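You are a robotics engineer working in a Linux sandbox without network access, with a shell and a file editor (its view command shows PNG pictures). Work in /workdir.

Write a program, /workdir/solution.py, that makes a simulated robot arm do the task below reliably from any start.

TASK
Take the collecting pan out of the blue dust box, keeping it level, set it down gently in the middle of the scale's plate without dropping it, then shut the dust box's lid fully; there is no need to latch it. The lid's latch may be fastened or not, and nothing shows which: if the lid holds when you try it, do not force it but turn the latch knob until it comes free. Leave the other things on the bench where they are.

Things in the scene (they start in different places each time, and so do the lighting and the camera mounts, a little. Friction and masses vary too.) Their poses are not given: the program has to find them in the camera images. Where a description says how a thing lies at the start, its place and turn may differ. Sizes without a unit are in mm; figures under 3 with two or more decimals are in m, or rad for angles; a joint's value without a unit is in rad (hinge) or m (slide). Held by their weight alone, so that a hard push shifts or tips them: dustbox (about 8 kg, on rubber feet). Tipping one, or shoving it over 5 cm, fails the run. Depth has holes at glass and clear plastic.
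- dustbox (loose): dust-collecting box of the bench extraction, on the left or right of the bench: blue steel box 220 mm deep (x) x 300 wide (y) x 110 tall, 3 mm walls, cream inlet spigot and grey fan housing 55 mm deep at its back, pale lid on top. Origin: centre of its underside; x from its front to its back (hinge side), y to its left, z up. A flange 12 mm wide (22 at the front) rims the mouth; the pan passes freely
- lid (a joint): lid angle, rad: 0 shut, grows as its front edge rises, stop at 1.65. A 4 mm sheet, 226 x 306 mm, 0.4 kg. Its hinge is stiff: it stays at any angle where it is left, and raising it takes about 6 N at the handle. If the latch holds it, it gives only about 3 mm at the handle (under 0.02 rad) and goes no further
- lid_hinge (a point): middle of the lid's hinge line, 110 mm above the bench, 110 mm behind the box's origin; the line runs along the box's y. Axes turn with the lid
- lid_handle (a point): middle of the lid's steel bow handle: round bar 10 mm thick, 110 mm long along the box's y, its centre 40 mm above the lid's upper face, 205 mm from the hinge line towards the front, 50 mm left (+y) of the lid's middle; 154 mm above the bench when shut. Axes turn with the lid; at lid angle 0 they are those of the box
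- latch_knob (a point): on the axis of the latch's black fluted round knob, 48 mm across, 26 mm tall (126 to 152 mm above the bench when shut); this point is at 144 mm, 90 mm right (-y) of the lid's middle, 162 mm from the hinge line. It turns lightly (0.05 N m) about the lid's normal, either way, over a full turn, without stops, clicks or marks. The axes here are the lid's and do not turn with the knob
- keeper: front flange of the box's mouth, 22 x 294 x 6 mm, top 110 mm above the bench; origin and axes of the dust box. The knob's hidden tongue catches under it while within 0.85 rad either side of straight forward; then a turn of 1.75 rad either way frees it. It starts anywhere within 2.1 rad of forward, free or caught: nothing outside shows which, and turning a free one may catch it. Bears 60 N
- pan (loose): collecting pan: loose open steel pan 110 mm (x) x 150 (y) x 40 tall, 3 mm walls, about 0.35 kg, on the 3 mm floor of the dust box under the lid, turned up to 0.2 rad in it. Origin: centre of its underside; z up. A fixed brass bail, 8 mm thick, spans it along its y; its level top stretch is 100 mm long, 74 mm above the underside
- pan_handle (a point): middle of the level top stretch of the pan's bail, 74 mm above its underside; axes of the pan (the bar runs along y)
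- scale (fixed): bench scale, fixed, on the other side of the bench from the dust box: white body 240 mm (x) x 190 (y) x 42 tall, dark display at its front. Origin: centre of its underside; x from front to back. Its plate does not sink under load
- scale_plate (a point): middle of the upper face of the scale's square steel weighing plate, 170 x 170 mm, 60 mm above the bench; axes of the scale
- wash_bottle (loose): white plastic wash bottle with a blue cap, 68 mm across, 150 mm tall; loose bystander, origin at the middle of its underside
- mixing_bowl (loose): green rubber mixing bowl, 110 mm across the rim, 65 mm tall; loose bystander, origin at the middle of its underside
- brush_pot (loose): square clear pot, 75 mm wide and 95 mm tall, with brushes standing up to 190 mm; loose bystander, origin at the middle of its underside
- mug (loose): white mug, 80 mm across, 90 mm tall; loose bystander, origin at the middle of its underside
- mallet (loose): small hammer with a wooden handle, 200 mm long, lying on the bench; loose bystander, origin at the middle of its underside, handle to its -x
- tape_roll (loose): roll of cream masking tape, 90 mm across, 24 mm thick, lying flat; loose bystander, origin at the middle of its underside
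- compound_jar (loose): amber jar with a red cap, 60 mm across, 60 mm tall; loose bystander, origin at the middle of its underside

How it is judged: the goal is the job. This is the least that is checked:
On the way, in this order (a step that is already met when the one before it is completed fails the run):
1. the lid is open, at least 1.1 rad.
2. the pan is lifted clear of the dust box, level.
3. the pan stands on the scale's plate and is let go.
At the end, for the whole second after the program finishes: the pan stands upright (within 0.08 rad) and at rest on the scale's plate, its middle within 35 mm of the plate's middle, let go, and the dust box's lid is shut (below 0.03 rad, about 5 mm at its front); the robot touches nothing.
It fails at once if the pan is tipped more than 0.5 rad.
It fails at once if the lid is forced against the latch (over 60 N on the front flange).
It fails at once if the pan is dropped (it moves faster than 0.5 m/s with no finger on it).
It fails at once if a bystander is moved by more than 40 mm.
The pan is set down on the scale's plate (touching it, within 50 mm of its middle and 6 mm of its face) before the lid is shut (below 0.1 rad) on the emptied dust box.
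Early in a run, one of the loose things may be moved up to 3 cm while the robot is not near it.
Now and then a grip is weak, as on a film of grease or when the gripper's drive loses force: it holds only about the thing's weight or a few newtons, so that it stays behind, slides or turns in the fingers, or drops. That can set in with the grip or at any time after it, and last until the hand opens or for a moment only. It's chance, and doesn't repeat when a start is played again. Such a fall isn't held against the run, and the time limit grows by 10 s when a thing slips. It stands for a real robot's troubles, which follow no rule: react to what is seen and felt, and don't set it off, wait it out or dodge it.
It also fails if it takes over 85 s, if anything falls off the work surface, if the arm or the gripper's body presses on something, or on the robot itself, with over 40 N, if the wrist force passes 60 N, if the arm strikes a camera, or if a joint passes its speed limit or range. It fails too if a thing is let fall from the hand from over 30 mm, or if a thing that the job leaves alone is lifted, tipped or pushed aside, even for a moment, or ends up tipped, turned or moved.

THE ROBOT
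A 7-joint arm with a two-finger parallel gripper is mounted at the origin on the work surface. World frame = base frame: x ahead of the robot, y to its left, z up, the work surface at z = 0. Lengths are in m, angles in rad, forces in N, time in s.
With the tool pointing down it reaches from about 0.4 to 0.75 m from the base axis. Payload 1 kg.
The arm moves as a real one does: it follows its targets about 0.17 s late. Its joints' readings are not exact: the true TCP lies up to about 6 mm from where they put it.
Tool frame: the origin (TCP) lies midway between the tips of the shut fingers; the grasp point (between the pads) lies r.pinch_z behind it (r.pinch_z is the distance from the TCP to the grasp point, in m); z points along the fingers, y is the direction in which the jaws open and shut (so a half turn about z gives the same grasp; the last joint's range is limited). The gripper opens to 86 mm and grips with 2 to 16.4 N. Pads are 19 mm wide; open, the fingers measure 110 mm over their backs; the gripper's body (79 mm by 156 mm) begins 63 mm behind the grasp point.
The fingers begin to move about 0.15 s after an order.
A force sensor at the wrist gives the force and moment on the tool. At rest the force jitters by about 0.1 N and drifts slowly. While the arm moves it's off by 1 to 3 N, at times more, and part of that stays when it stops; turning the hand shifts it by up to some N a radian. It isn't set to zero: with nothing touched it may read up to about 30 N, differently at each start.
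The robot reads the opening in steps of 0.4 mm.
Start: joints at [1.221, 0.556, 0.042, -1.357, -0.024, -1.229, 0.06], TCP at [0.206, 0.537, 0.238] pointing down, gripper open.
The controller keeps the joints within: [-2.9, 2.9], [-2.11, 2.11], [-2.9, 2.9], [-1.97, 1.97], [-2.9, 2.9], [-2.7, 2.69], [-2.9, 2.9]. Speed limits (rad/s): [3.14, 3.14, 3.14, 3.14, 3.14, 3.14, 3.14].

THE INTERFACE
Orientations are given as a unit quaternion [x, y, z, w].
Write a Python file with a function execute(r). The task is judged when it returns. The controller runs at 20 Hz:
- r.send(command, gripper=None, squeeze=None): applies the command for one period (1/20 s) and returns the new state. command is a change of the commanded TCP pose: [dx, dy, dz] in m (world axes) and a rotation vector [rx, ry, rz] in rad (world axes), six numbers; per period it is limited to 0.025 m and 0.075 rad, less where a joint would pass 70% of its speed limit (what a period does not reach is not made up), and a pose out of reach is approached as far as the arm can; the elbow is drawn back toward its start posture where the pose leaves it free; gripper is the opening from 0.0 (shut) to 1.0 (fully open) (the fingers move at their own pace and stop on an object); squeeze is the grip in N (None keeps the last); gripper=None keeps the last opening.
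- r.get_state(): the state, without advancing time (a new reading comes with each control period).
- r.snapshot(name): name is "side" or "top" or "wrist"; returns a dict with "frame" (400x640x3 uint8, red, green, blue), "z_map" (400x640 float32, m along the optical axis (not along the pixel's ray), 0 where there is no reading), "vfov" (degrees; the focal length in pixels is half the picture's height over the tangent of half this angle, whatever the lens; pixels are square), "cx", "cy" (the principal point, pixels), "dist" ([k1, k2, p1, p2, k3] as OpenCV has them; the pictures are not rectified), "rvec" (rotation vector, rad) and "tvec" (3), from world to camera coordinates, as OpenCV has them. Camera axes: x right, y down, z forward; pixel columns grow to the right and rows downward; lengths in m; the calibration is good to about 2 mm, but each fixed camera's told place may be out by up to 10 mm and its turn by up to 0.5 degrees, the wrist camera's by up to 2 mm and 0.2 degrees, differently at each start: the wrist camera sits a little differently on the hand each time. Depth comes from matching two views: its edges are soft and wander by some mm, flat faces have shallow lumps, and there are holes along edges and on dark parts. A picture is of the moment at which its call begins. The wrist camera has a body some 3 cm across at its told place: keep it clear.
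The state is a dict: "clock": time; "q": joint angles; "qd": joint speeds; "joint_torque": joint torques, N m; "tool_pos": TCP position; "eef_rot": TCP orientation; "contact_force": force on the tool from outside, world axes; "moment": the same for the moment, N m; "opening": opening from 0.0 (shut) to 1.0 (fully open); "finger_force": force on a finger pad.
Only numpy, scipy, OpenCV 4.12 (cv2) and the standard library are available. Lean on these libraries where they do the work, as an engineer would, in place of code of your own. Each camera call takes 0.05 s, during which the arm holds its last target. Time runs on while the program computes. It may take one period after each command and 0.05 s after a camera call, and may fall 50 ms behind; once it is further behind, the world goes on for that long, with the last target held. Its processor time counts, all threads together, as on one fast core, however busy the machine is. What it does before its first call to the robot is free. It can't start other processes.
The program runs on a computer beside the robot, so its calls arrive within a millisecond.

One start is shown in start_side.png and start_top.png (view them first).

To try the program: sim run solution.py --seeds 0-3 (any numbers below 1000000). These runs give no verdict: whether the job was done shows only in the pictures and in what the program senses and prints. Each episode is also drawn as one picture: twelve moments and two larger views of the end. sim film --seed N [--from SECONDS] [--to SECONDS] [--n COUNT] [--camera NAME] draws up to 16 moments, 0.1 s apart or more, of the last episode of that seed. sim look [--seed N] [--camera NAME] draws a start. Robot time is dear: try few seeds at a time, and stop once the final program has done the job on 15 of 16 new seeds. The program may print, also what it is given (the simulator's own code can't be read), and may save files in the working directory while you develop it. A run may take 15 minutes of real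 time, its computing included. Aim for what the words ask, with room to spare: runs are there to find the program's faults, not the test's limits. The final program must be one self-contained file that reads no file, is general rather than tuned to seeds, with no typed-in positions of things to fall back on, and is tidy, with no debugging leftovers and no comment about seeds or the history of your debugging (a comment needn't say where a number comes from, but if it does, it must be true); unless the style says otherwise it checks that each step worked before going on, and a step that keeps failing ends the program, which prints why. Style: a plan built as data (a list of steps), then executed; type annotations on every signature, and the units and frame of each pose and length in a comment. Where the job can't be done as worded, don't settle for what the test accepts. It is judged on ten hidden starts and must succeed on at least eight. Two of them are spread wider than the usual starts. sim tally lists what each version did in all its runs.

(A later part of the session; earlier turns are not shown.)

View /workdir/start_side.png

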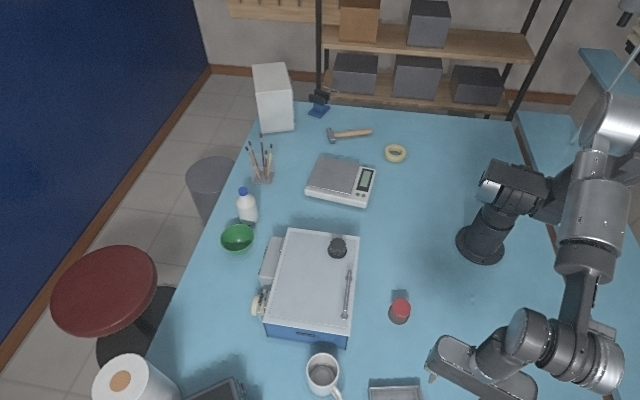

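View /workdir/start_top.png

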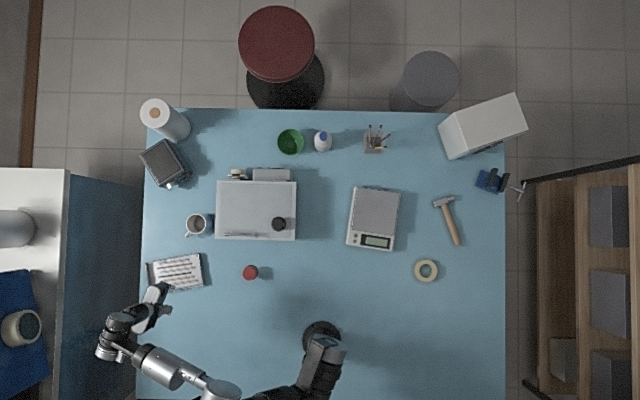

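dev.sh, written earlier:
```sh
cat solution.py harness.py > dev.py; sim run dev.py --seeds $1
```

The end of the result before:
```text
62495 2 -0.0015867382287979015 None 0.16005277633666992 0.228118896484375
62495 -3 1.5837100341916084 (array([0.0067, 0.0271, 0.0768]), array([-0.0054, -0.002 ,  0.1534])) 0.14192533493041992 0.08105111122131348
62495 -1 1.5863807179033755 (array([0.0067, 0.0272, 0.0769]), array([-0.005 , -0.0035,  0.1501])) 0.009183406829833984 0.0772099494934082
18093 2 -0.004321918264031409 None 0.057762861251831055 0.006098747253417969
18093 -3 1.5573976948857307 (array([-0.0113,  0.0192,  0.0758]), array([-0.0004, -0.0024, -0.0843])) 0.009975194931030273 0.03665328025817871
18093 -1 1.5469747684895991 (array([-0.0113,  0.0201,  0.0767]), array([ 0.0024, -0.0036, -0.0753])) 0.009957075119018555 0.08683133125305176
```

```bash
cd /workdir; sh dev.sh 2-5
```

```text
seed 2: ran (62.98 s, 0.07 s of it while the program computed)
  peaks (forces smoothed over 0.04 s; joint_speed as a share of its limit): {'wrist_N': 18.78, 'joint_speed': 0.37}
  printed:
    lid -0.007020029425621022 [ 0.569  -0.2294 -0.0006] 4.525
    handle corr [-0.0032  0.0003  0.0026]
    grip 0.009384194528875378 [-0.4206 -0.3614  0.3449]
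    resist 0.06281171647297809 [  3.0484  -4.2046 -18.3569] [ 0.0035 -0.0028 -0.001 ]
    9.1 s, raise the lid: the latch holds the lid
    lid -0.007011081278324116 [ 0.5685 -0.2301 -0.0006] 11.775
    knob corr [-0.0036  0.0018  0.    ]
    handle corr [-0.003   0.0003  0.0025]
    grip 0.009384194528875378 [ 1.9401 -0.3423 -1.2997]
    lid 1.612327566370368 None 32.775
    pan [0.0029 0.0053 0.0741] [-0.0052 -0.0053 -0.0244]
    pan [0.001  0.0067 0.0757] [-0.0034 -0.009  -0.0302]
    grip 0.007579541734860882 [-0.4931  0.083   1.202 ] 37.325
    held -0.0027239896087447313 0.005559831851049899 [-0.1185 -0.4574 -5.263 ] 16.40012115240097
    held -0.0027366554287676093 0.003963789390092157 [-0.4101 -0.5003 -4.816 ] 16.400156915187836
    down [ 0.0008  0.0013 -0.0013] [-1.1996 -0.3844  7.2104]
    placed [0.0027 0.0009 0.0008] 0.00875225842454527
    lid 1.612822393886745 None 49.175
    handle corr [ 0.0019 -0.0002 -0.0012]
    grip 0.009384194528875378 [-1.5969  0.1625  0.7187]
    resist -0.06282747317782787 [-2.9366  1.4106 17.4166] [-0.0033 -0.0005  0.0037]
    lid -0.0074423953890800365 [ 0.5692 -0.2318 -0.0006] 61.675
    Done at 61.7 s: the pan is on the scale and the lid is shut.
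    key 04668 t 61.675
seed 3: ran (37.03 s, 0.12 s of it while the program computed)
  peaks (forces smoothed over 0.04 s; joint_speed as a share of its limit): {'wrist_N': 19.97, 'joint_speed': 0.35}
  printed:
    lid -0.002901673689484595 [0.4752 0.1782 0.0033] 5.575
    handle corr [-0.0029 -0.     -0.0001]
    grip 0.009384194528875378 [0.7264 0.405  0.4206]
    resist 0.04209832631051541 [  3.7588   2.234  -18.1232] [ 0.0024  0.0008 -0.0006]
    9.8 s, raise the lid: the latch holds the lid
    lid -0.004308365657925604 [0.4755 0.1795 0.0034] 12.425
    knob corr [-0.0031  0.0004  0.    ]
    15.8 s, turn the latch knob: the latch knob is not between the fingers (gap 44 mm)
    lid -0.002870520949363707 [0.4761 0.1795 0.0033] 18.625
    knob corr [-0.0033 -0.0014  0.    ]
    22.0 s, turn the latch knob: the latch knob is not between the fingers (gap 44 mm)
    lid -0.003438886627554892 [0.4761 0.1781 0.0033] 24.825
    knob corr [-0.0031  0.001   0.    ]
    28.2 s, turn the latch knob: the latch knob is not between the fingers (gap 44 mm)
    lid -0.0031505361199378953 [0.4738 0.1797 0.0033] 31.025
    knob corr [-0.0008 -0.0003  0.    ]
    34.4 s, turn the latch knob: the latch knob is not between the fingers (gap 44 mm)
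    Stopping: 'turn the latch knob' failed 4 times, last because the latch knob is not between the fingers (gap 44 mm).
    key 56819 t 35.675
seed 4: ran (44.85 s, 0.05 s of it while the program computed)
  peaks (forces smoothed over 0.04 s; joint_speed as a share of its limit): {'wrist_N': 19.58, 'joint_speed': 0.39}
  printed:
    lid -0.0027773335576057323 [ 0.542  -0.1191 -0.0003] 4.15
    handle corr [-0.0034  0.0004  0.0007]
    grip 0.009384194528875378 [0.5294 0.4752 0.414 ]
    lid 1.6163369975984097 None 15.75
    pan [-0.0002  0.0333  0.0756] [ 0.0004 -0.0074 -0.023 ]
    pan [-0.0015  0.035   0.0764] [ 0.0001 -0.004  -0.0253]
    grip 0.007579541734860882 [0.3907 0.0117 0.3672] 20.3
    held -0.0019350505440852428 0.0016969010099976366 [-0.3102  0.106  -2.9385] 16.398044228553772
    held -0.001890394765944159 0.001985772872829225 [ 0.4951  0.0921 -3.5132] 16.398430466651917
    down [-0.      0.0005 -0.0014] [-1.1668 -0.1854  6.8024]
    placed [ 0.0014  0.001  -0.0001] 0.004817395198369083
    lid 1.615708160214126 None 31.05
    handle corr [ 0.0014 -0.0001 -0.0008]
    grip 0.009384194528875378 [-0.9208  0.1474  0.175 ]
    resist -0.06249513916972736 [-2.8022  1.921  17.267 ] [-0.0024  0.0007  0.0057]
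    lid -0.004544425010681141 [ 0.5419 -0.118  -0.0003] 43.55
    Done at 43.5 s: the pan is on the scale and the lid is shut.
    key 41278 t 43.55
seed 5: ran (46.58 s, 0.07 s of it while the program computed)
  peaks (forces smoothed over 0.04 s; joint_speed as a share of its limit): {'wrist_N': 18.04, 'joint_speed': 0.34}
  printed:
    lid -0.006212349236011494 [ 0.5837  0.1504 -0.0005] 5.375
    handle corr [-0.0044  0.0003  0.002 ]
    grip 0.009384194528875378 [-0.6807  0.0346  0.552 ]
    lid 1.6189680537208915 None 17.075
    pan [0.0091 0.0119 0.0742] [ 0.0023 -0.0051 -0.0288]
    pan [0.008  0.0121 0.0759] [ 0.0025 -0.0058 -0.0304]
    grip 0.007579541734860882 [-0.1632  0.1303  0.4194] 21.625
    held -0.003376262209277295 0.0040535732733381555 [-0.1197  0.3584 -3.1776] 16.3983616232872
    held -0.0034241221428864266 0.0068844658805192836 [-0.7947  0.0726 -3.861 ] 16.39825612306595
    down [ 0.0002 -0.0006 -0.0021] [-0.9097  0.8622  6.8333]
    placed [ 0.0039 -0.0015  0.0006] 0.00711215658244215
    lid 1.6192836384288967 None 32.925
    handle corr [ 0.0012 -0.0001 -0.0007]
    grip 0.009384194528875378 [-1.476   0.638   0.5956]
    resist -0.05306481283506837 [-2.8303  1.0588 16.9696] [-0.003   0.0001  0.0034]
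    lid -0.00732273906469344 [ 0.5834  0.1481 -0.0005] 45.275
    Done at 45.3 s: the pan is on the scale and the lid is shut.
    key 27799 t 45.275
seed 2 drawn, picture: /workdir/pics/film_23_2.png
seed 3 drawn, picture: /workdir/pics/film_23_3.png
seed 4 drawn, picture: /workdir/pics/film_23_4.png
seed 5 drawn, picture: /workdir/pics/film_23_5.png
4 run
```

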